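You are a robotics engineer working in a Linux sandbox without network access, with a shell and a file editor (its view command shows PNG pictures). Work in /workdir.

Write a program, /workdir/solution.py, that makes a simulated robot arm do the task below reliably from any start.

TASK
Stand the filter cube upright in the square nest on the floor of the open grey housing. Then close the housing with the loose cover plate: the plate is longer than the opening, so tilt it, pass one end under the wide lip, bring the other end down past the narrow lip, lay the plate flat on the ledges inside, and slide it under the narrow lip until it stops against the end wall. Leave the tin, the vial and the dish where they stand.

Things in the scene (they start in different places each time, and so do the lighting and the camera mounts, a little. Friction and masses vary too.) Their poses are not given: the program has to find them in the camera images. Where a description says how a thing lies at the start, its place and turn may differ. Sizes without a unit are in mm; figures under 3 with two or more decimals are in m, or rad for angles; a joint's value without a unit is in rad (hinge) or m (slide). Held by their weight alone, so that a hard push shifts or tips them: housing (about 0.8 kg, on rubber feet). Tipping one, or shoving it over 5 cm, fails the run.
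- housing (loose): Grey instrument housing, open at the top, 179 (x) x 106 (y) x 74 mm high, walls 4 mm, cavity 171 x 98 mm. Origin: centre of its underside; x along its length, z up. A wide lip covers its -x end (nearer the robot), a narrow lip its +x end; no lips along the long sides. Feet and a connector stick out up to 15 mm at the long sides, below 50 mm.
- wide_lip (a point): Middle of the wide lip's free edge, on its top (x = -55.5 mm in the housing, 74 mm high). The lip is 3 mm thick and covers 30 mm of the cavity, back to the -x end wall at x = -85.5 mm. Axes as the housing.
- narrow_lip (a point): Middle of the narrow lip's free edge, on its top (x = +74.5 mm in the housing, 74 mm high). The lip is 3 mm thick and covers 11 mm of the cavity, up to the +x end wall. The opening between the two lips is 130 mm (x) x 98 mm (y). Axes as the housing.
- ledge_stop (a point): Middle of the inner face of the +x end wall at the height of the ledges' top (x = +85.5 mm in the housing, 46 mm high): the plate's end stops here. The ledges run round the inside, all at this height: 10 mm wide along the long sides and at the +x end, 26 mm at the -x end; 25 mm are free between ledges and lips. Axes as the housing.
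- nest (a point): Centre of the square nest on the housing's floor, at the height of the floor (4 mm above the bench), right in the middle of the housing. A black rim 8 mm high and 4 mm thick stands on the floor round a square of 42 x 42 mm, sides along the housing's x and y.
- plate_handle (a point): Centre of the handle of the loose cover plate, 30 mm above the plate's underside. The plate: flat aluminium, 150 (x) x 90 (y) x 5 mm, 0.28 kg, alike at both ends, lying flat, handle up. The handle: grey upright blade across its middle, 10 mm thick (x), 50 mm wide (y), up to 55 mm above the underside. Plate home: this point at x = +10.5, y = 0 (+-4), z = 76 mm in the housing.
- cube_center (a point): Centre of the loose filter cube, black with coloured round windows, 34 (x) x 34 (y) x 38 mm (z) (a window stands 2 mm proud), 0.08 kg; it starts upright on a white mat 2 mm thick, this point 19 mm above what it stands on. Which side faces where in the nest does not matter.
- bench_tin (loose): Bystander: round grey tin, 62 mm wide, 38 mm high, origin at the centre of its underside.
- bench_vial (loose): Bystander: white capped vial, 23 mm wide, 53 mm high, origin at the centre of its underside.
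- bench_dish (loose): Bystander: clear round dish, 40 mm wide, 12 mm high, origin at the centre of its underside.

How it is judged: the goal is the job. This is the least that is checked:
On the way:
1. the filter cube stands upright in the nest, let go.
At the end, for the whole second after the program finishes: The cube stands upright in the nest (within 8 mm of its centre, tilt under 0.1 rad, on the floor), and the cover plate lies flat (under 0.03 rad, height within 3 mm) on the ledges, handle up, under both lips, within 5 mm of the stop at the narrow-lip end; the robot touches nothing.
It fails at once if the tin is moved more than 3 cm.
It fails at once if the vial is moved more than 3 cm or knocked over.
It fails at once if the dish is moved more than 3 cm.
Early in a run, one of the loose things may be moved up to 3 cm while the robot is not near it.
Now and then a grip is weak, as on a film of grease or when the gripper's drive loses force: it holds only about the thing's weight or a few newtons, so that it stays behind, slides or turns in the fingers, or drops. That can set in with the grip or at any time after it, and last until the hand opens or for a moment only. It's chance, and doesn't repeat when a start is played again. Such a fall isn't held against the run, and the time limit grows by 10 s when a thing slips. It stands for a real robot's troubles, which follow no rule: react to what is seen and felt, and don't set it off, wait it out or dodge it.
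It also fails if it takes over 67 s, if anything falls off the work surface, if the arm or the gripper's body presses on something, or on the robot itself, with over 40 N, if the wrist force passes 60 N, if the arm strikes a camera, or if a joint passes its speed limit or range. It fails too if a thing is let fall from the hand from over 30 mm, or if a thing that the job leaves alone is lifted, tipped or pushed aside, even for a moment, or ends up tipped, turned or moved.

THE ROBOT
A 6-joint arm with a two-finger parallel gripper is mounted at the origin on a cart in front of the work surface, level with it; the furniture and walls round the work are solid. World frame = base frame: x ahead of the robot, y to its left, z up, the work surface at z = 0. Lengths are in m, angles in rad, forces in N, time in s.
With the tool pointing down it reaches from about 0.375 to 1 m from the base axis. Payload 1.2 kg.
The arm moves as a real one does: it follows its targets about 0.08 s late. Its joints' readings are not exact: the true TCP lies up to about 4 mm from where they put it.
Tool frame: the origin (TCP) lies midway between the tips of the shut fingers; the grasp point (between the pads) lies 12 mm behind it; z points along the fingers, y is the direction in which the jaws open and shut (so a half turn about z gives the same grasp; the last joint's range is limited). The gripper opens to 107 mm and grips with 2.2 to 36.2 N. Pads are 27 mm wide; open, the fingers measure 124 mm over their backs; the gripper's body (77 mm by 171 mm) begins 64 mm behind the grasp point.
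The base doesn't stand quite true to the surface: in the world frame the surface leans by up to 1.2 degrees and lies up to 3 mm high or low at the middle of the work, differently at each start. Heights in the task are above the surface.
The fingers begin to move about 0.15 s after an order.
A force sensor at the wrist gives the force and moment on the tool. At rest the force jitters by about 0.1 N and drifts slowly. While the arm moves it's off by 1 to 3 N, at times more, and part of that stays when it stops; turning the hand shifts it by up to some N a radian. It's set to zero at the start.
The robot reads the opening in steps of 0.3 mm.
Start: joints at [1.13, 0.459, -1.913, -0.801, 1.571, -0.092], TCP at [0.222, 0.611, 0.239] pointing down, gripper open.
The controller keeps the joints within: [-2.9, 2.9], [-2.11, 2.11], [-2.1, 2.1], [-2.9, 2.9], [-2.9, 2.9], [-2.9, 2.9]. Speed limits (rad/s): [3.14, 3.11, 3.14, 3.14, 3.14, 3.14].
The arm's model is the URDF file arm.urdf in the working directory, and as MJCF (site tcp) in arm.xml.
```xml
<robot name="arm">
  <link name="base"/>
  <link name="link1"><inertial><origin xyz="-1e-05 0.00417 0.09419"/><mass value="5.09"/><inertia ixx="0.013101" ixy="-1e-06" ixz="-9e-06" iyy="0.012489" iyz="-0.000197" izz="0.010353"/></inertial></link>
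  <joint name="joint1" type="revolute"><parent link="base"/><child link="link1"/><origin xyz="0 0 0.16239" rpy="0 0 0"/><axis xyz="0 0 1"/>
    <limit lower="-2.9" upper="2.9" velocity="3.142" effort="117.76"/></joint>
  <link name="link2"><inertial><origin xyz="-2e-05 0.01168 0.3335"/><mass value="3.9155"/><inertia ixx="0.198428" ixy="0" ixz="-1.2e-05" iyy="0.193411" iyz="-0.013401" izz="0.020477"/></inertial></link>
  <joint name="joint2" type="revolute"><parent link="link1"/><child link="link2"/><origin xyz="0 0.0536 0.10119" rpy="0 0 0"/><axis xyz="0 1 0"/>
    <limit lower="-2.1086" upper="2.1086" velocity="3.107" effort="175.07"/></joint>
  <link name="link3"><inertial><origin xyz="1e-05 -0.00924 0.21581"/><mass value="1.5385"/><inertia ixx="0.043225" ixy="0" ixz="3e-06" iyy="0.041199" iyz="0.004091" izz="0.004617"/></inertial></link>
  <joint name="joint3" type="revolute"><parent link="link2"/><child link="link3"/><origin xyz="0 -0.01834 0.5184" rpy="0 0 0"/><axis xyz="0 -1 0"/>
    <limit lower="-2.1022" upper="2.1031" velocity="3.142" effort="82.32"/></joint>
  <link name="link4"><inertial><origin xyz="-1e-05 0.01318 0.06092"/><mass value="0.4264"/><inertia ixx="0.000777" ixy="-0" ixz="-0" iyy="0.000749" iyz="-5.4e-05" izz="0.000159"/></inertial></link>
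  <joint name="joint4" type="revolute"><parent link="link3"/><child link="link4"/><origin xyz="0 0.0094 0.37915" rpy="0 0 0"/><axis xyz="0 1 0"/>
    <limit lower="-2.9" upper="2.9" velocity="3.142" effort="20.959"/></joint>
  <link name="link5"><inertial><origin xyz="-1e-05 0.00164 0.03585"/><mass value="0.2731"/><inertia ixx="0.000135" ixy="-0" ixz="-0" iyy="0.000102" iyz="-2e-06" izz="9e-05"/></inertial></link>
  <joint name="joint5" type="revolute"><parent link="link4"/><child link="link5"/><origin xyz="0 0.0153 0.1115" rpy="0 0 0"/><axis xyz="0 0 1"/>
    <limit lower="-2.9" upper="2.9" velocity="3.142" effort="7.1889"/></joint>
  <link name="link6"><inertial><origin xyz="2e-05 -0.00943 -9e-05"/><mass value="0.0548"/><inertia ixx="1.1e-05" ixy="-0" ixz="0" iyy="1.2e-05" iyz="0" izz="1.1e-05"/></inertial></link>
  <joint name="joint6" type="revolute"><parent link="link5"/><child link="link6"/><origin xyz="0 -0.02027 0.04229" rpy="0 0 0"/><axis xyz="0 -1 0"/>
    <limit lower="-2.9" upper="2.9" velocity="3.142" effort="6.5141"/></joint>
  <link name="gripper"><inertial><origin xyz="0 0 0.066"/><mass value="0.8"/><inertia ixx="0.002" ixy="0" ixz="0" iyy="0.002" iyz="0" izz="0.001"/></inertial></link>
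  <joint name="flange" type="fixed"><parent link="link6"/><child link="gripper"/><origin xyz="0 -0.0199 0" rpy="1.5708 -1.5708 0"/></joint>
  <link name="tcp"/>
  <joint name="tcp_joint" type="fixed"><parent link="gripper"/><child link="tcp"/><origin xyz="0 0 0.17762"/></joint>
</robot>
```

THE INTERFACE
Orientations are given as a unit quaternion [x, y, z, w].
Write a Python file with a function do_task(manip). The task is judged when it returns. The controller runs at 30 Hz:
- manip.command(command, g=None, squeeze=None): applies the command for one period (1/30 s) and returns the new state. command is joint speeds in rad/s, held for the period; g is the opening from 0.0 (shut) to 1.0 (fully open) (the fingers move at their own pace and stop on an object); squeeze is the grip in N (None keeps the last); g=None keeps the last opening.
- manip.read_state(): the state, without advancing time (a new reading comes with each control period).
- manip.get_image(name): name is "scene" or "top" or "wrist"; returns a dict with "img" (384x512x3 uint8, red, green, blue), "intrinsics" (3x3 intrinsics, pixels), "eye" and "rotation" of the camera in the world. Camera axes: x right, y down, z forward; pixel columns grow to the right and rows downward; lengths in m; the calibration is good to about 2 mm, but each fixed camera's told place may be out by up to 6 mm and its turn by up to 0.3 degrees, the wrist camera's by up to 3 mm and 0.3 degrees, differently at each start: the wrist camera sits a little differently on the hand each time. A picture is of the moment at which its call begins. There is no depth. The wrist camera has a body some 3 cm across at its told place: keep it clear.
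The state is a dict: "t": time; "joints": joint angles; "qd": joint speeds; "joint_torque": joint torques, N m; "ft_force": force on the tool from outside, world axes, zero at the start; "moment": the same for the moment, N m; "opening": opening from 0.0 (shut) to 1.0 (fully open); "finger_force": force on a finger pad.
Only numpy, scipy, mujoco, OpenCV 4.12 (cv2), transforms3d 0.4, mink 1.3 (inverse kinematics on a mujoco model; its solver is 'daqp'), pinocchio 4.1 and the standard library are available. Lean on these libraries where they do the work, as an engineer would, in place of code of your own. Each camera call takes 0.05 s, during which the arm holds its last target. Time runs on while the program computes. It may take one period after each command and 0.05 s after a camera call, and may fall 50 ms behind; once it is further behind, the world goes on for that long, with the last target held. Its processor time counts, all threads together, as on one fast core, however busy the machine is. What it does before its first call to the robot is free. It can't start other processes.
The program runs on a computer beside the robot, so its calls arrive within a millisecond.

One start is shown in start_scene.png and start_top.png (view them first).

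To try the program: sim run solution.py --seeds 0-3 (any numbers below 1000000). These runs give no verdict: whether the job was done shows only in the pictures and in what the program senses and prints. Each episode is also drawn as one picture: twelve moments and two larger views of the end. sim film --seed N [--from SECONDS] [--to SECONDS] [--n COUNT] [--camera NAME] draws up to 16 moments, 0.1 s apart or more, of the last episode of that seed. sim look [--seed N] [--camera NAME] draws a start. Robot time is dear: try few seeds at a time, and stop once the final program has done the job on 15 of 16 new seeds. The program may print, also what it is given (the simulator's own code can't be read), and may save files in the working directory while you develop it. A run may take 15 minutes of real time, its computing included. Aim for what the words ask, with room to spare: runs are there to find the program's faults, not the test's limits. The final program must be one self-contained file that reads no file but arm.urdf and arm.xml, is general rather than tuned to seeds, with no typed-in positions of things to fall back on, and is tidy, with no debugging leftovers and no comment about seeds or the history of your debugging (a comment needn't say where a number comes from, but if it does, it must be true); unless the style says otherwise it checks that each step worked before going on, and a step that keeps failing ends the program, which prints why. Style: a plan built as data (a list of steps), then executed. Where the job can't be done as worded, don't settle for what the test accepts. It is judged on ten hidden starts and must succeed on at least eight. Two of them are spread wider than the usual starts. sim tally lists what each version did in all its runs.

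```bash
cd /workdir; ls -la; cat arm.xml; sim --help; nproc
```

View /workdir/start_scene.png

View /workdir/start_top.png

```text
total 592
drwxr-xr-x  3 agent agent   4096 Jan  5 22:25 .
drwxr-xr-x 23 root  root    4096 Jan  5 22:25 ..
-rw-r--r--  1 agent agent   3038 Jan  1  1970 arm.urdf
-rw-r--r--  1 agent agent   2074 Jan  1  1970 arm.xml
drwxr-xr-x  2 agent agent   4096 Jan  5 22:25 pics
-rw-r--r--  1 agent agent 287083 Jan  1  1970 start_scene.png
-rw-r--r--  1 agent agent 293423 Jan  1  1970 start_top.png
<mujoco model="arm">
  <compiler angle="radian" eulerseq="XYZ"/>
  <worldbody>
    <body name="link1" pos="0 0 0.16239" euler="0 0 0">
      <joint name="joint1" axis="0 0 1" range="-2.9 2.9" armature="2.62"/>
      <inertial pos="-1e-05 0.00417 0.09419" mass="5.09" fullinertia="0.013101 0.012489 0.010353 -1e-06 -9e-06 -0.000197"/>
      <body name="link2" pos="0 0.0536 0.10119" euler="0 0 0">
        <joint name="joint2" axis="0 1 0" range="-2.1086 2.1086" armature="6.61"/>
        <inertial pos="-2e-05 0.01168 0.3335" mass="3.9155" fullinertia="0.198428 0.193411 0.020477 0 -1.2e-05 -0.013401"/>
        <body name="link3" pos="0 -0.01834 0.5184" euler="0 0 0">
          <joint name="joint3" axis="0 -1 0" range="-2.1022 2.1031" armature="0.94"/>
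          <inertial pos="1e-05 -0.00924 0.21581" mass="1.5385" fullinertia="0.043225 0.041199 0.004617 0 3e-06 0.004091"/>
          <body name="link4" pos="0 0.0094 0.37915" euler="0 0 0">
            <joint name="joint4" axis="0 1 0" range="-2.9 2.9" armature="0.122"/>
            <inertial pos="-1e-05 0.01318 0.06092" mass="0.4264" fullinertia="0.000777 0.000749 0.000159 -0 -0 -5.4e-05"/>
            <body name="link5" pos="0 0.0153 0.1115" euler="0 0 0">
              <joint name="joint5" axis="0 0 1" range="-2.9 2.9" armature="0.0224"/>
              <inertial pos="-1e-05 0.00164 0.03585" mass="0.2731" fullinertia="0.000135 0.000102 9e-05 -0 -0 -2e-06"/>
              <body name="link6" pos="0 -0.02027 0.04229" euler="0 0 0">
                <joint name="joint6" axis="0 -1 0" range="-2.9 2.9" armature="0.013"/>
                <inertial pos="2e-05 -0.00943 -9e-05" mass="0.0548" fullinertia="1.1e-05 1.2e-05 1.1e-05 -0 0 0"/>
                <body name="gripper" pos="0 -0.0199 0" euler="1.5708 -1.5708 0">
                  <inertial pos="0 0 0.066" mass="0.8" diaginertia="0.002 0.002 0.001"/>
                  <site name="tcp" pos="0 0 0.17762"/>
                </body>
              </body>
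            </body>
          </body>
        </body>
      </body>
    </body>
  </worldbody>
</mujoco>usage: sim [-h] {run,look,film,tally} ...

positional arguments:
  {run,look,film,tally}

options:
  -h, --help            show this help message and exit
4
```

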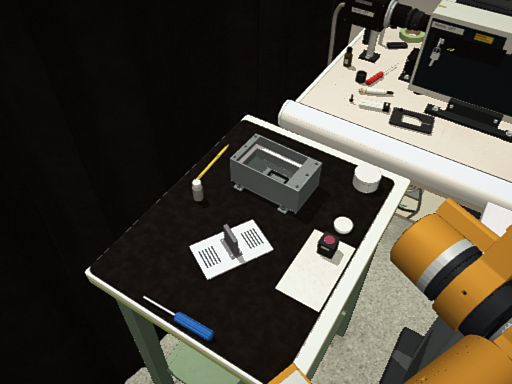

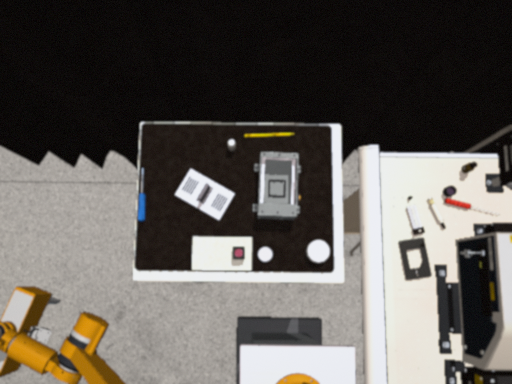

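```bash
cd /workdir; for c in run look film tally; do sim $c --help; done; ls pics; for s in 1 2 3 4 5 6; do sim look --seed $s; done; python -c "import sys;print(sys.version)"; python -c "import matplotlib"
```

```text
usage: sim run [-h] [--seeds SEEDS] [--film] program

positional arguments:
  program

options:
  -h, --help     show this help message and exit
  --seeds SEEDS
  --film
usage: sim look [-h] [--seed SEED] [--camera CAMERA]

options:
  -h, --help       show this help message and exit
  --seed SEED
  --camera CAMERA
usage: sim film [-h] [--seed SEED] [--from START] [--to STOP] [--n N]
                [--camera CAMERA]

options:
  -h, --help       show this help message and exit
  --seed SEED
  --from START
  --to STOP
  --n N
  --camera CAMERA
usage: sim tally [-h] [program]

positional arguments:
  program

options:
  -h, --help  show this help message and exit
picture: /workdir/pics/look_1.png
picture: /workdir/pics/look_2.png
picture: /workdir/pics/look_3.png
picture: /workdir/pics/look_4.png
picture: /workdir/pics/look_5.png
picture: /workdir/pics/look_6.png
3.13.15 (main, Aug  5 2026, 12:25:43) [GCC 15.3.0]
Traceback (most recent call last):
  File "<string>", line 1, in <module>
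    import matplotlib
ModuleNotFoundError: No module named 'matplotlib'
```

```bash
cd /workdir; python -c "
import cv2;print(cv2.imread('pics/look_1.png').shape)"; sim look --seed 7 --camera top;  python -c "
import cv2,glob
for f in glob.glob('pics/*'):print(f,cv2.imread(f).shape)"
```

View /workdir/pics/look_1.png

```text
(384, 512, 3)
picture: /workdir/pics/look_7.png
pics/look_5.png (384, 512, 3)
pics/look_4.png (384, 512, 3)
pics/look_3.png (384, 512, 3)
pics/look_6.png (384, 512, 3)
pics/look_7.png (384, 512, 3)
pics/look_1.png (384, 512, 3)
pics/look_2.png (384, 512, 3)
```

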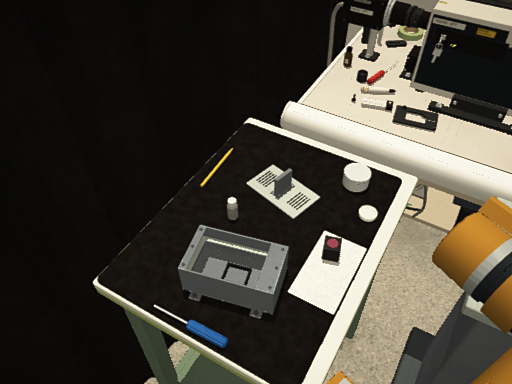

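```bash
cd /workdir; mkdir -p dev; for s in $(seq 0 23); do sim look --seed $s --camera top >/dev/null; cp pics/look_$s.png dev/top_$s.png;  sim look --seed $s --camera scene >/dev/null; cp pics/look_$s.png dev/scene_$s.png; done; sim look --seed 0 --camera wrist; python -c "
import cv2,numpy as np
I=[cv2.resize(cv2.imread(f'dev/top_{s}.png')[105:295,120:360],None,fx=1.4,fy=1.4,interpolation=cv2.INTER_CUBIC) for s in range(24)]
cv2.imwrite('dev/m.png',np.vstack([np.hstack(I[i*6:i*6+6]) for i in range(4)]))"
```

View /workdir/dev/m.png

View /workdir/pics/look_0.png

```text
picture: /workdir/pics/look_56.png
cp: cannot stat 'pics/look_0.png': No such file or directory
cp: cannot stat 'pics/look_0.png': No such file or directory
[ WARN:0@0.016] global loadsave.cpp:275 findDecoder imread_('dev/top_0.png'): can't open/read file: check file path/integrity
Traceback (most recent call last):
  File "<string>", line 3, in <module>
    I=[cv2.resize(cv2.imread(f'dev/top_{s}.png')[105:295,120:360],None,fx=1.4,fy=1.4,interpolation=cv2.INTER_CUBIC) for s in range(24)]
                  ~~~~~~~~~~~~~~~~~~~~~~~~~~~~~~^^^^^^^^^^^^^^^^^
TypeError: 'NoneType' object is not subscriptable
```

```text
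The path /workdir/dev/m.png does not exist. Please provide a valid path.
```

```text
The path /workdir/pics/look_0.png does not exist. Please provide a valid path.
```

```bash
cd /workdir; for s in $(seq 0 23); do cp pics/look_$((8+2*s)).png dev/top_$s.png; cp pics/look_$((9+2*s)).png dev/scene_$s.png; done; python -c "
import cv2,numpy as np
I=[cv2.resize(cv2.imread(f'dev/top_{s}.png')[105:295,120:360],None,fx=1.4,fy=1.4,interpolation=cv2.INTER_CUBIC) for s in range(24)]
cv2.imwrite('dev/m.png',np.vstack([np.hstack(I[i*6:i*6+6]) for i in range(4)]))"
```

View /workdir/dev/m.png

View /workdir/pics/look_56.png

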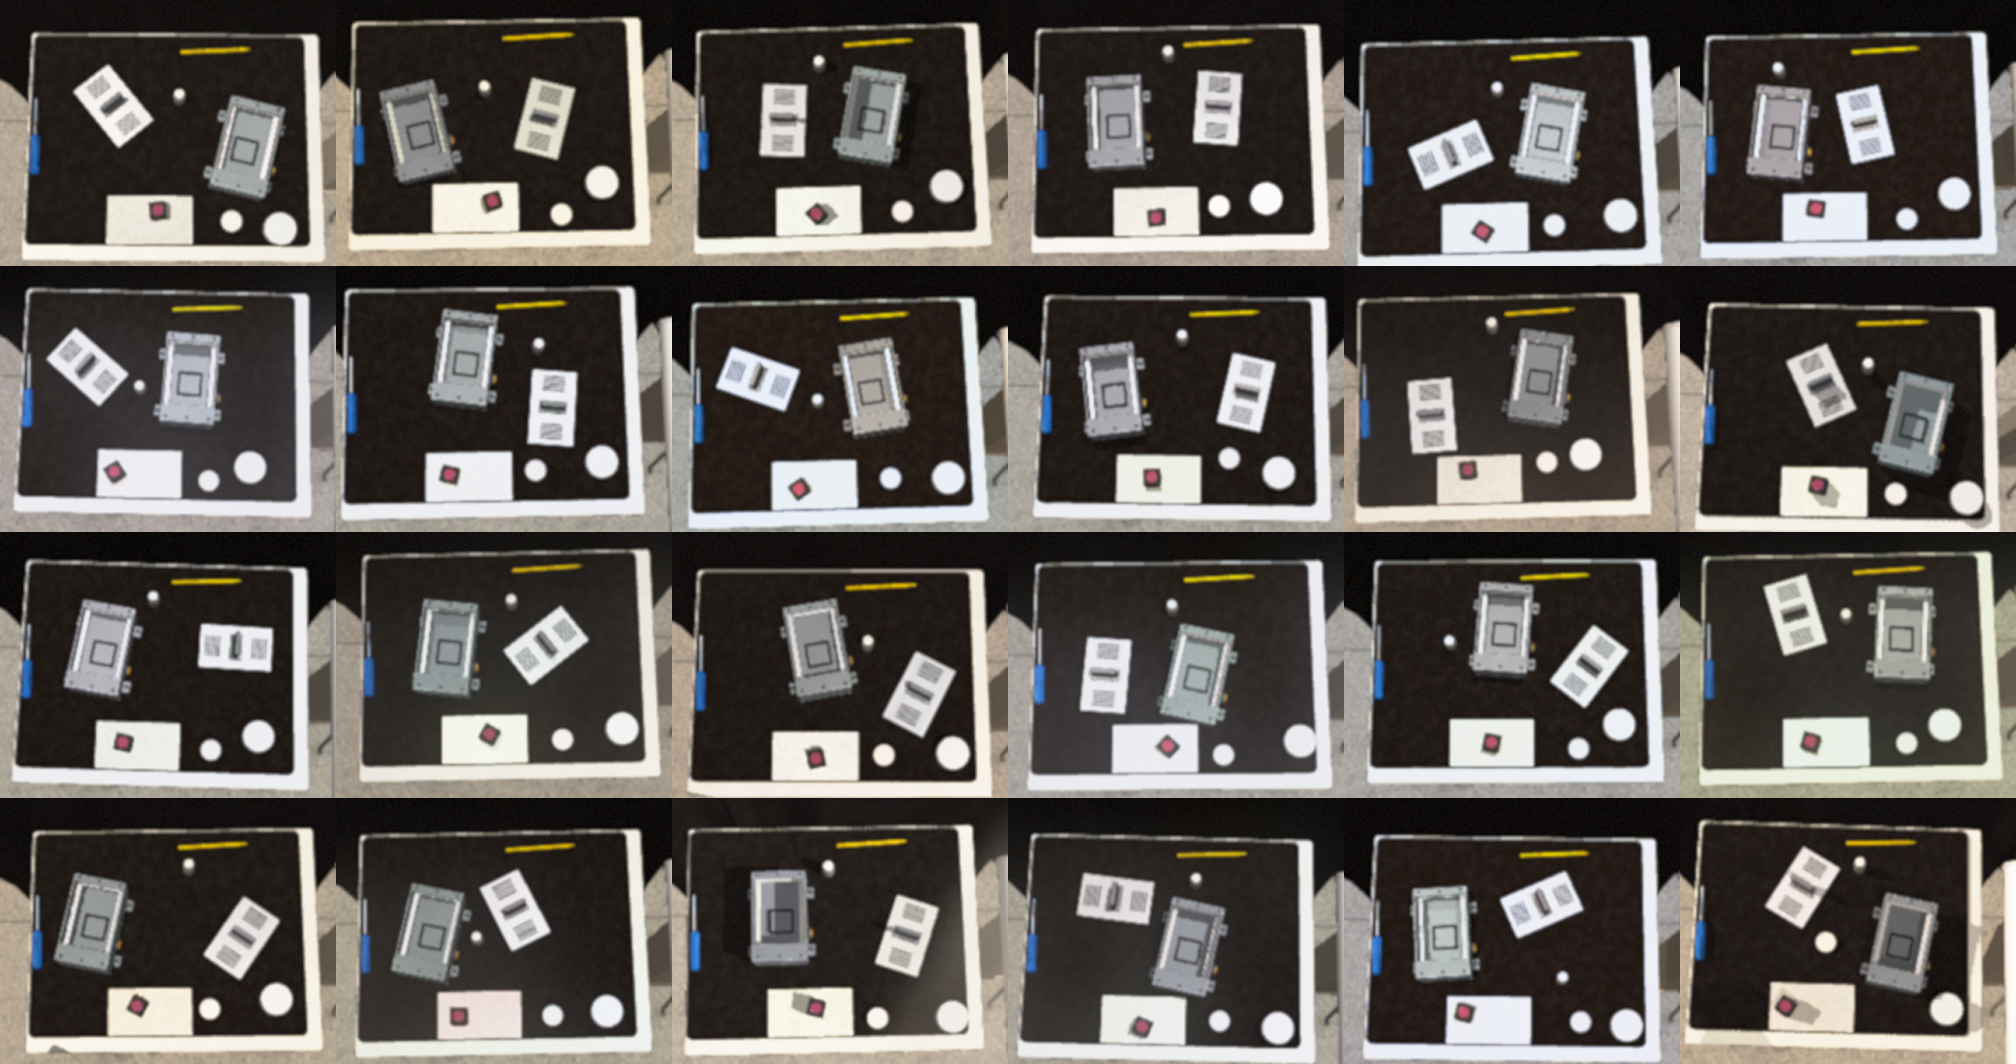

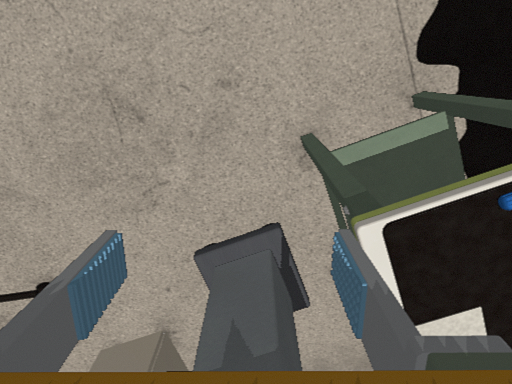

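```bash
cd /workdir; cat > dev/probe1.py <<'E'
import numpy as np, mujoco, pickle
from scipy.spatial.transform import Rotation as Ro
np.set_printoptions(precision=4,suppress=True)
m=mujoco.MjModel.from_xml_path('arm.xml');d=mujoco.MjData(m)
def fk(q):
    d.qpos[:]=q;mujoco.mj_kinematics(m,d);mujoco.mj_comPos(m,d);return d.site_xpos[0].copy(),d.site_xmat[0].reshape(3,3).copy()
def ik(p,R,q):
    q=np.array(q);J=np.zeros((6,6))
    for i in range(100):
        a,b=fk(q);e=np.r_[p-a,Ro.from_matrix(R@b.T).as_rotvec()]
        mujoco.mj_jacSite(m,d,J[:3],J[3:],0);s=np.linalg.solve(J.T@J+1e-6*np.eye(6),J.T@e);q+=s*min(1,.2/max(abs(s).max(),1e-9))
    return q
def do_task(manip):
    L=[];S=[]
    s=manip.read_state();print(s);q=np.array(s['joints']);p,R=fk(q);print(p,R)
    def snap(names):
        for n in names:
            s=manip.read_state();i=manip.get_image(n);L.append((n,i,s));p,R=fk(s['joints'])
            print(n,np.array(i['intrinsics']).ravel(),np.array(i['eye']),np.array(i['rotation']).ravel())
            if n=='wrist':print('  intool',R.T@(i['eye']-p),(R.T@i['rotation']).ravel(),s['opening'],np.array(s['ft_force']))
    snap(['top','scene','wrist'])
    def go(q1,T,g=None):
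        nonlocal q
        q0=q.copy();n=int(T*30)
        for k in range(1,n+13):
            u=min(1,k/n);t=q0+(q1-q0)*u**3*(10-15*u+6*u*u);s=manip.command((t-q)*30,g=g);q=t;S.append((t,s))
        print('err',np.array(s['joints'])-q,q,s['t'])
    yaw0=np.arctan2(R[1,0],R[0,0]);print(yaw0)
    def Rd(y):return Ro.from_euler('z',y).as_matrix()@np.diag([1,-1,-1.])
    b=0 if abs(yaw0-1.13)<1 else np.pi
    go(ik([.52,0,.25],Rd(b),q),2);snap(['wrist','scene','top'])
    go(ik([.58,-.08,.18],Rd(b),q),1,.5);snap(['wrist','scene'])
    go(ik([.58,-.08,.16],Rd(b-1.57),q),1.5,0.);snap(['wrist','scene'])
    go(ik([.58,0.1,.14],Rd(b),q),1.5,1.);snap(['wrist','scene'])
    go(ik([.42,0.0,.12],Rd(b),q),1.2,.6);snap(['wrist','scene'])
    pickle.dump((L,S),open('dev/p1.pkl','wb'))
E
sim run dev/probe1.py --seeds 0
```

```text
seed 0: stopped at 0.15 s: the program stopped with an error, or used up its computing time (0.15 s)
  peaks (forces smoothed over 0.04 s; joint_speed as a share of its limit): {'wrist_N': 0.01, 'joint_speed': 0.0}
  printed:
    Traceback (most recent call last):
      File "/workdir/dev/probe1.py", line 21, in do_task
        snap(['top','scene','wrist'])
        ~~~~^^^^^^^^^^^^^^^^^^^^^^^^^
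      File "/workdir/dev/probe1.py", line 20, in snap
        if n=='wrist':print('  intool',R.T@(i['eye']-p),(R.T@i['rotation']).ravel(),s['opening'],np.array(s['ft_force']))
                                                         ~~~^~~~~~~~~~~~~~
    ValueError: matmul: Input operand 1 has a mismatch in its core dimension 0, with gufunc signature (n?,k),(k,m?)->(n?,m?) (size 4 is different from 3)
    {'t': 0.0, 'joints': array([ 1.1296,  0.4591, -1.9133, -0.8   ,  1.5708, -0.0924]), 'qd': array([ 0.0016, -0.001 , -0.0037, -0.0016, -0.0028, -0.0001]), 'joint_torque': array([ -0.0636, -21.0842,   8.1141,  -1.9531,  -0.0087,   0.0047]), 'ft_force': array([0., 0., 0.]), 'moment': array([-0.0001, -0.0008,  0.0005]), 'finger_force': 0.0, 'opening': 1.0011052828774825}
    [0.222  0.6106 0.2379] [[ 0.3417  0.9398 -0.0007]
     [ 0.9398 -0.3417 -0.0014]
     [-0.0015 -0.0002 -1.    ]]
    top [482.5757   0.     245.6762   0.     482.5757 194.7947   0.       0.
       1.    ] [0.3419 0.1498 1.3686] [ 0.7047 -0.7034  0.0623 -0.0686]
    scene [444.438    0.     258.6198   0.     444.438  193.4893   0.       0.
       1.    ] [0.2649 0.6752 0.7528] [-0.2096  0.9093 -0.3475  0.0918]
    wrist [337.1733   0.     257.9179   0.     337.1733 185.463    0.       0.
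       1.    ] [0.266  0.6852 0.3959] [ 0.9732 -0.171  -0.0267  0.1516]
1 run
```

```bash
cd /workdir; sed -i "s/(R.T@i\['rotation'\])/(R.T@Ro.from_quat(i['rotation']).as_matrix())/" dev/probe1.py; sim run dev/probe1.py --seeds 0; python -c "
import pickle,cv2,numpy as np
L,S=pickle.load(open('dev/p1.pkl','rb'))
W=[i['img'][...,::-1] for n,i,s in L if n=='wrist'];C=[i['img'][...,::-1] for n,i,s in L if n=='scene']
cv2.imwrite('dev/m.png',np.vstack([np.hstack(W[:3]),np.hstack(W[3:]),np.hstack(C[2:5])]))"
```

View /workdir/dev/m.png

```text
seed 0: ran (11.2 s)
  peaks (forces smoothed over 0.04 s; joint_speed as a share of its limit): {'wrist_N': 4.49, 'joint_speed': 0.61}
  printed:
    {'t': 0.0, 'joints': array([ 1.1296,  0.4591, -1.9133, -0.8   ,  1.5708, -0.0924]), 'qd': array([ 0.0016, -0.001 , -0.0037, -0.0016, -0.0028, -0.0001]), 'joint_torque': array([ -0.0636, -21.0842,   8.1141,  -1.9531,  -0.0087,   0.0047]), 'ft_force': array([0., 0., 0.]), 'moment': array([-0.0001, -0.0008,  0.0005]), 'finger_force': 0.0, 'opening': 1.0011052828774825}
    [0.222  0.6106 0.2379] [[ 0.3417  0.9398 -0.0007]
     [ 0.9398 -0.3417 -0.0014]
     [-0.0015 -0.0002 -1.    ]]
    top [482.5757   0.     245.6762   0.     482.5757 194.7947   0.       0.
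       1.    ] [0.3419 0.1498 1.3686] [ 0.7047 -0.7034  0.0623 -0.0686]
    scene [444.438    0.     258.6198   0.     444.438  193.4893   0.       0.
       1.    ] [0.2649 0.6752 0.7528] [-0.2096  0.9093 -0.3475  0.0918]
    wrist [337.1733   0.     257.9179   0.     337.1733 185.463    0.       0.
       1.    ] [0.266  0.6852 0.3959] [ 0.9732 -0.171  -0.0267  0.1516]
      intool [ 0.085   0.0158 -0.1582] [ 0.001  -0.9531 -0.3028  1.      0.0009  0.0004 -0.0001 -0.3028  0.9531] 1.0011052828774825 [-0.0247 -0.1332  0.0486]
    1.2220215418147637
    err [ 0.0005 -0.0006  0.1237 -0.0005 -0.      0.0001] [-0.1156  0.2502 -2.225  -0.9044  1.5708 -0.1156] 2.55
    wrist [337.1733   0.     257.9179   0.     337.1733 185.463    0.       0.
       1.    ] [ 0.6451 -0.0202  0.47  ] [-0.7038  0.7044  0.0597 -0.07  ]
      intool [ 0.085   0.0158 -0.1582] [ 0.001  -0.9531 -0.3027  1.      0.0009  0.0003 -0.     -0.3027  0.9531] 1.0011052828774825 [ 3.5808 -3.6441  0.1622]
    scene [444.438    0.     258.6198   0.     444.438  193.4893   0.       0.
       1.    ] [0.2649 0.6752 0.7528] [-0.2096  0.9093 -0.3475  0.0918]
    top [482.5757   0.     245.6762   0.     482.5757 194.7947   0.       0.
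       1.    ] [0.3419 0.1498 1.3686] [ 0.7047 -0.7034  0.0623 -0.0686]
    err [-0.0001 -0.0014  0.1226 -0.0007 -0.     -0.    ] [-0.2397  0.4742 -2.1367 -1.0401  1.5708 -0.2397] 4.1
    wrist [337.1733   0.     257.9179   0.     337.1733 185.463    0.       0.
       1.    ] [ 0.7076 -0.1063  0.3951] [-0.7027  0.7052  0.0554 -0.0762]
      intool [ 0.085   0.0158 -0.1582] [ 0.001  -0.9531 -0.3027  1.      0.0009  0.0003 -0.     -0.3027  0.9531] 0.4992319220681904 [ 3.497  -3.7887  0.4426]
    scene [444.438    0.     258.6198   0.     444.438  193.4893   0.       0.
       1.    ] [0.2649 0.6752 0.7528] [-0.2096  0.9093 -0.3475  0.0918]
    err [ 0.     -0.0008  0.1229 -0.0005 -0.      0.    ] [-0.2397  0.5144 -2.1517 -1.0953  1.5708  1.3303] 6.1
    wrist [337.1733   0.     257.9179   0.     337.1733 185.463    0.       0.
       1.    ] [ 0.609  -0.1759  0.3625] [-0.0101  0.9886  0.1382  0.0594]
      intool [ 0.085   0.0158 -0.1582] [ 0.001  -0.9531 -0.3027  1.      0.0009  0.0003  0.     -0.3027  0.9531] 0.005282877482203073 [ 0.0072 -8.6899  0.4421]
    scene [444.438    0.     258.6198   0.     444.438  193.4893   0.       0.
       1.    ] [0.2649 0.6752 0.7528] [-0.2096  0.9093 -0.3475  0.0918]
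    err [ 0.0002 -0.0005  0.1228 -0.0006  0.0001  0.    ] [ 0.0687  0.5591 -2.1563 -1.1447  1.5708  0.0687] 8.1
    wrist [337.1733   0.     257.9179   0.     337.1733 185.463    0.       0.
       1.    ] [0.7114 0.0875 0.35  ] [ 0.7049 -0.7033 -0.0679  0.0621]
      intool [ 0.085   0.0158 -0.1582] [ 0.001  -0.9531 -0.3027  1.      0.0009  0.0004 -0.0001 -0.3027  0.9531] 1.0011052828774825 [ 3.9379 -3.4104  0.6737]
    scene [444.438    0.     258.6198   0.     444.438  193.4893   0.       0.
       1.    ] [0.2649 0.6752 0.7528] [-0.2096  0.9093 -0.3475  0.0918]
    err [-0.     -0.0004  0.5063 -0.0005  0.0001  0.    ] [-0.1433  0.5069 -2.6077 -1.5437  1.5708 -0.1433] 9.8
    wrist [337.1733   0.     257.9179   0.     337.1733 185.463    0.       0.
       1.    ] [ 0.6843 -0.0417  0.4551] [-0.6997  0.7069 -0.0939  0.0435]
      intool [ 0.085   0.0158 -0.1582] [ 0.001  -0.9531 -0.3027  1.      0.0009  0.0004 -0.0001 -0.3027  0.9531] 0.5996065942300488 [ 3.2952 -3.4727  1.8869]
    scene [444.438    0.     258.6198   0.     444.438  193.4893   0.       0.
       1.    ] [0.2649 0.6752 0.7528] [-0.2096  0.9093 -0.3475  0.0918]
seed 0 drawn, picture: /workdir/pics/film_2_0.png
1 run
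```

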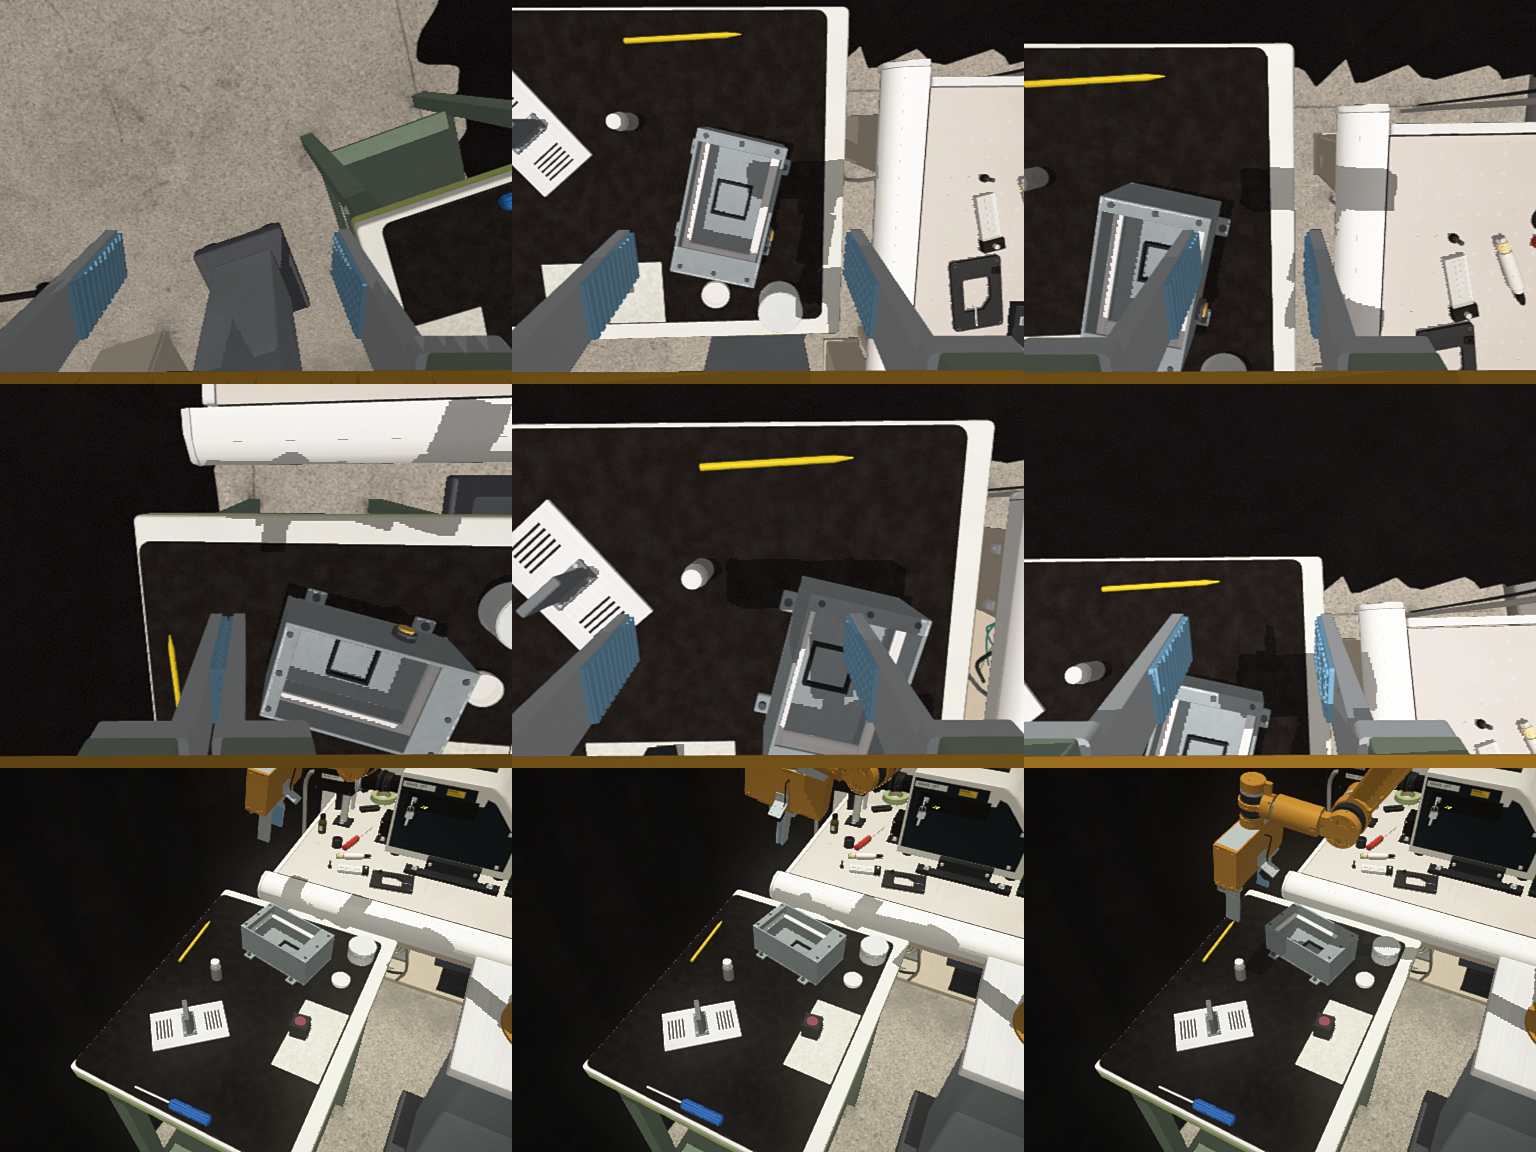

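```bash
cd /workdir; cat > dev/a.py <<'E'
import pickle,cv2,numpy as np
from scipy.spatial.transform import Rotation as Ro
np.set_printoptions(precision=4,suppress=True,linewidth=150)
L,S=pickle.load(open('dev/p1.pkl','rb'))
i=L[0][1]
def bp(i,u,v,z):
    d=Ro.from_quat(i['rotation']).as_matrix()@np.linalg.solve(i['intrinsics'],[u,v,1]);e=np.array(i['eye']);return e+d*(z-e[2])/d[2]
for n,u,v in [('c',33,35),('c',305,38),('c',25,243),('c',310,245),('mat',107,196),('mat',193,243),('cube',158,210),('hous',245,148),('plate',113,105)]:
    print(n,bp(i,u/1.4+120,v/1.4+105,0))
for k in range(0,72,4):print(S[k][0][[0,5]],S[k][1]['joints'][[0,5]],S[k][1]['ft_force'],S[k][1]['moment'])
print([round(s['opening'],3) for t,s in S[112:160]])
W=[i['img'][...,::-1] for n,i,s in L if n=='wrist']
z=lambda a:cv2.resize(a,None,fx=4,fy=4,interpolation=cv2.INTER_CUBIC)
cv2.imwrite('dev/m.png',np.vstack([np.hstack([z(W[1][110:300,130:310]),z(W[3][190:380,180:500])]),np.hstack([z(W[4][100:290,0:180]),z(L[1][1]['img'][140:330,100:420,::-1])])]))
E
python dev/a.py; MUJOCO_GL=egl python -c "
import mujoco
m=mujoco.MjModel.from_xml_path('arm.xml');r=mujoco.Renderer(m);print('ok')" 2>&1 | tail -1;  MUJOCO_GL=osmesa python -c "
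import mujoco
m=mujoco.MjModel.from_xml_path('arm.xml');r=mujoco.Renderer(m);print('ok')" 2>&1 | tail -1
```

View /workdir/dev/m.png

```text
c [0.7937 0.4657 0.    ]
c [ 0.7869 -0.1093  0.    ]
c [0.3595 0.4636 0.    ]
c [ 0.357  -0.1053  0.    ]
mat [0.4537 0.3015 0.    ]
mat [0.3604 0.1277 0.    ]
cube [0.4257 0.1981 0.    ]
hous [0.5522 0.0209 0.    ]
plate [0.6421 0.2931 0.    ]
[ 1.1295 -0.0924] [ 1.1296 -0.0924] [ 0.0834  0.1277 -0.0087] [ 0.0072  0.0046 -0.0004]
[ 1.1233 -0.0926] [ 1.1285 -0.0924] [-0.4803  0.2261  0.4361] [0.0178 0.0304 0.0129]
[ 1.0965 -0.0931] [ 1.1138 -0.0925] [-0.3476  0.6548  0.6029] [ 0.0419  0.0627 -0.0008]
[ 1.0405 -0.0941] [ 1.0727 -0.0933] [-2.5076  0.8098 -0.9041] [0.046 0.063 0.005]
[ 0.9531 -0.0957] [ 1.0009 -0.0946] [-1.4769 -0.3519  0.0778] [ 0.0598  0.0268 -0.0061]
[ 0.8368 -0.0979] [ 0.8983 -0.0965] [ 0.8014 -1.0692  0.2476] [ 0.0516 -0.0185 -0.0093]
[ 0.698  -0.1005] [ 0.7693 -0.0989] [ 0.0684 -0.9124 -1.679 ] [ 0.0366 -0.0596 -0.0065]
[ 0.5459 -0.1033] [ 0.6221 -0.1016] [1.3509 0.7197 0.1555] [-0.002  -0.1168 -0.0104]
[ 0.3911 -0.1062] [ 0.4667 -0.1045] [ 2.6222 -0.8787  0.0035] [-0.0393 -0.1505 -0.0158]
[ 0.2444 -0.1089] [ 0.3141 -0.1073] [5.1026 0.5524 1.3967] [-0.0513 -0.2143 -0.0338]
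[ 0.1158 -0.1113] [ 0.1749 -0.1099] [ 4.7681 -1.2814 -0.1946] [-0.1308 -0.1404 -0.0271]
[ 0.0133 -0.1132] [ 0.0582 -0.112 ] [ 4.1005 -2.6449  2.1653] [-0.177  -0.1118 -0.0556]
[-0.0584 -0.1145] [-0.0295 -0.1137] [ 1.7541 -3.4149 -0.1145] [-0.1733 -0.0807 -0.0581]
[-0.0991 -0.1153] [-0.0855 -0.1147] [ 4.5059 -4.4478  1.093 ] [-0.1752 -0.0639 -0.0587]
[-0.1141 -0.1155] [-0.1113 -0.1153] [ 4.2423 -4.1458  0.5707] [-0.1645 -0.0447 -0.0606]
[-0.1156 -0.1156] [-0.1159 -0.1155] [ 3.4301 -3.2754  0.4526] [-0.1109 -0.0547 -0.0474]
[-0.1156 -0.1156] [-0.1154 -0.1155] [ 3.5759 -3.3934  0.4034] [-0.1246 -0.0479 -0.0538]
[-0.1156 -0.1156] [-0.1151 -0.1155] [ 3.4836 -3.4003  0.2709] [-0.1188 -0.0596 -0.0506]
[0.499, 0.499, 0.499, 0.499, 0.499, 0.499, 0.491, 0.457, 0.407, 0.349, 0.288, 0.222, 0.158, 0.092, 0.048, 0.024, 0.011, 0.005, 0.005, 0.005, 0.005, 0.005, 0.005, 0.005, 0.005, 0.005, 0.005, 0.005, 0.005, 0.005, 0.005, 0.005, 0.005, 0.005, 0.005, 0.005, 0.005, 0.005, 0.005, 0.005, 0.005, 0.005, 0.005, 0.005, 0.005, 0.005, 0.005, 0.005]
AttributeError: 'NoneType' object has no attribute 'eglQueryString'
AttributeError: 'NoneType' object has no attribute 'glGetError'
```

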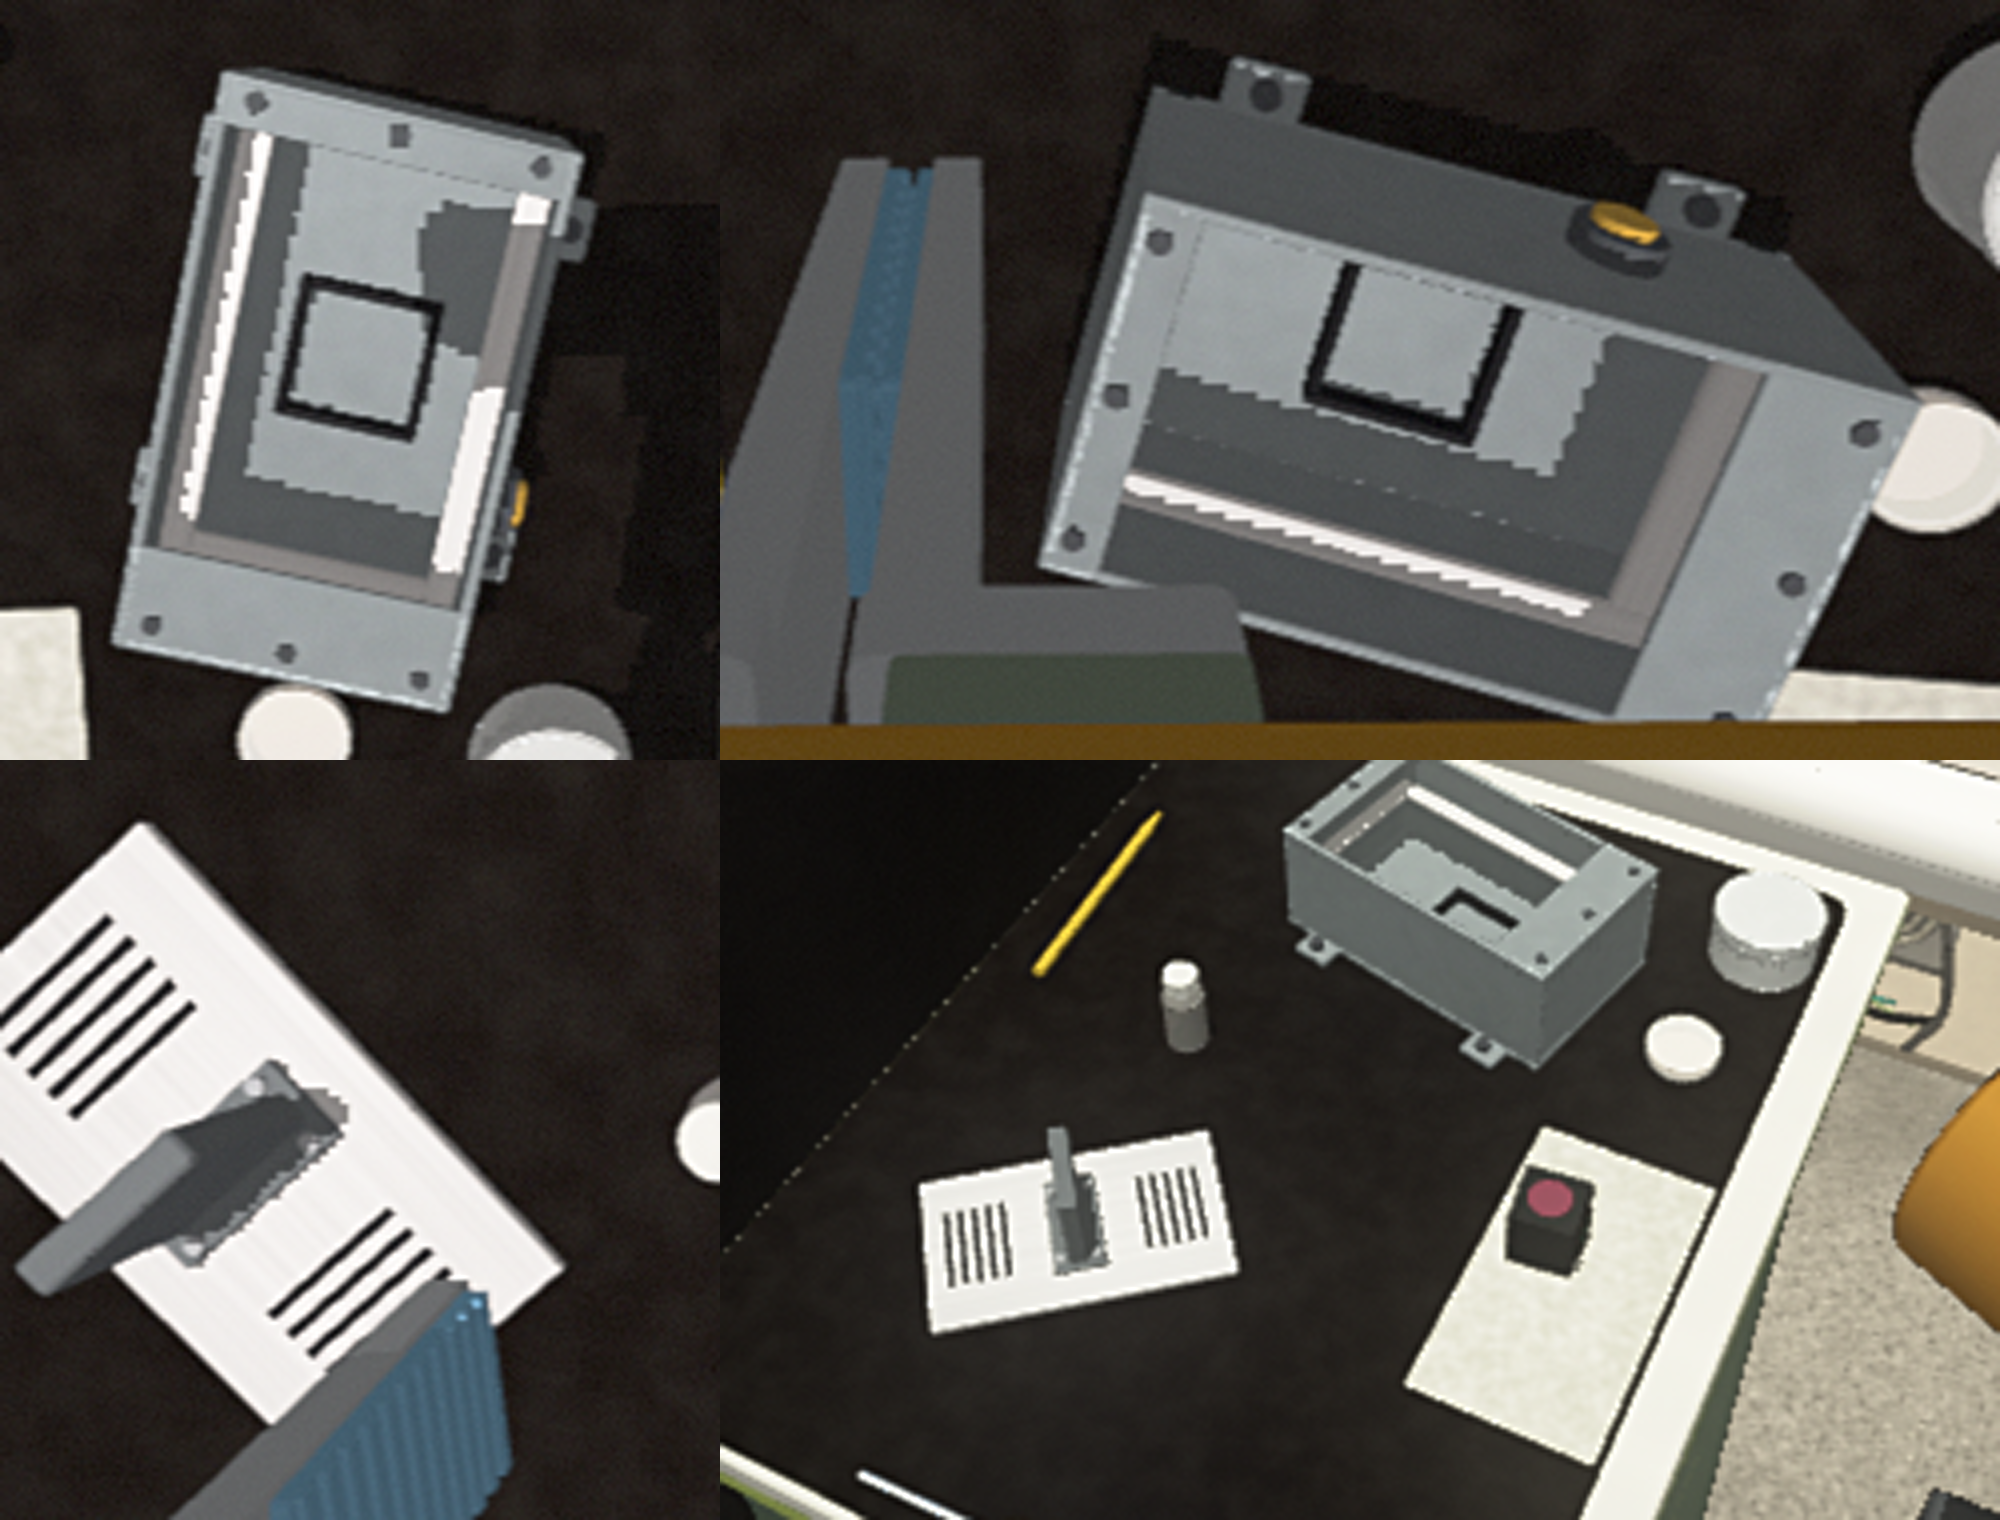

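View /workdir/pics/film_2_0.png

```bash
cd /workdir; sim film --seed 0 --camera foo --n 2
```

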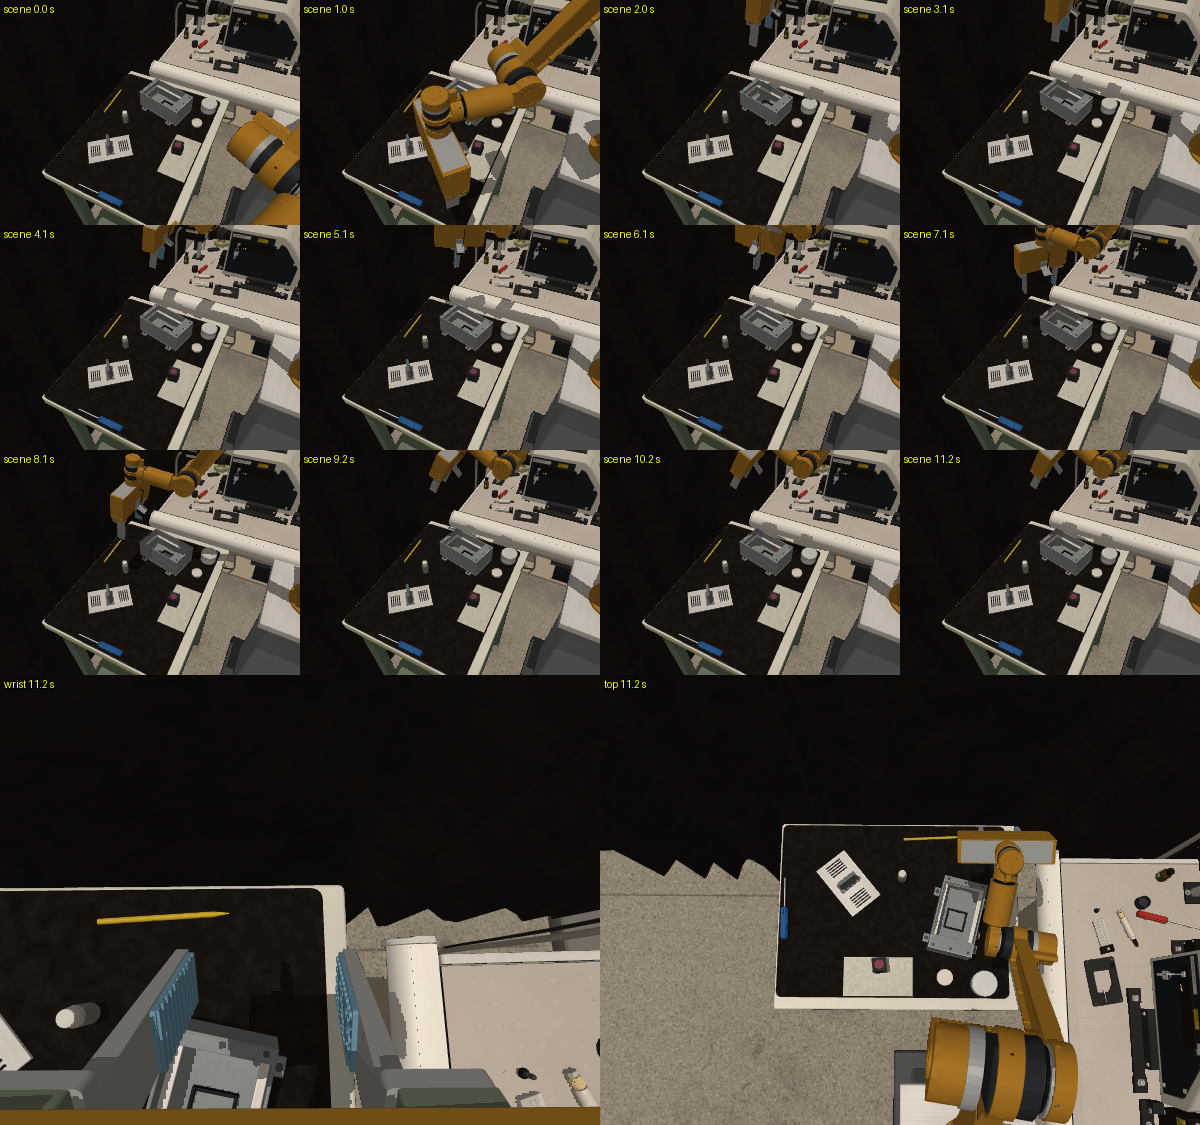

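```text
refused: cameras: scene, top, wrist
```

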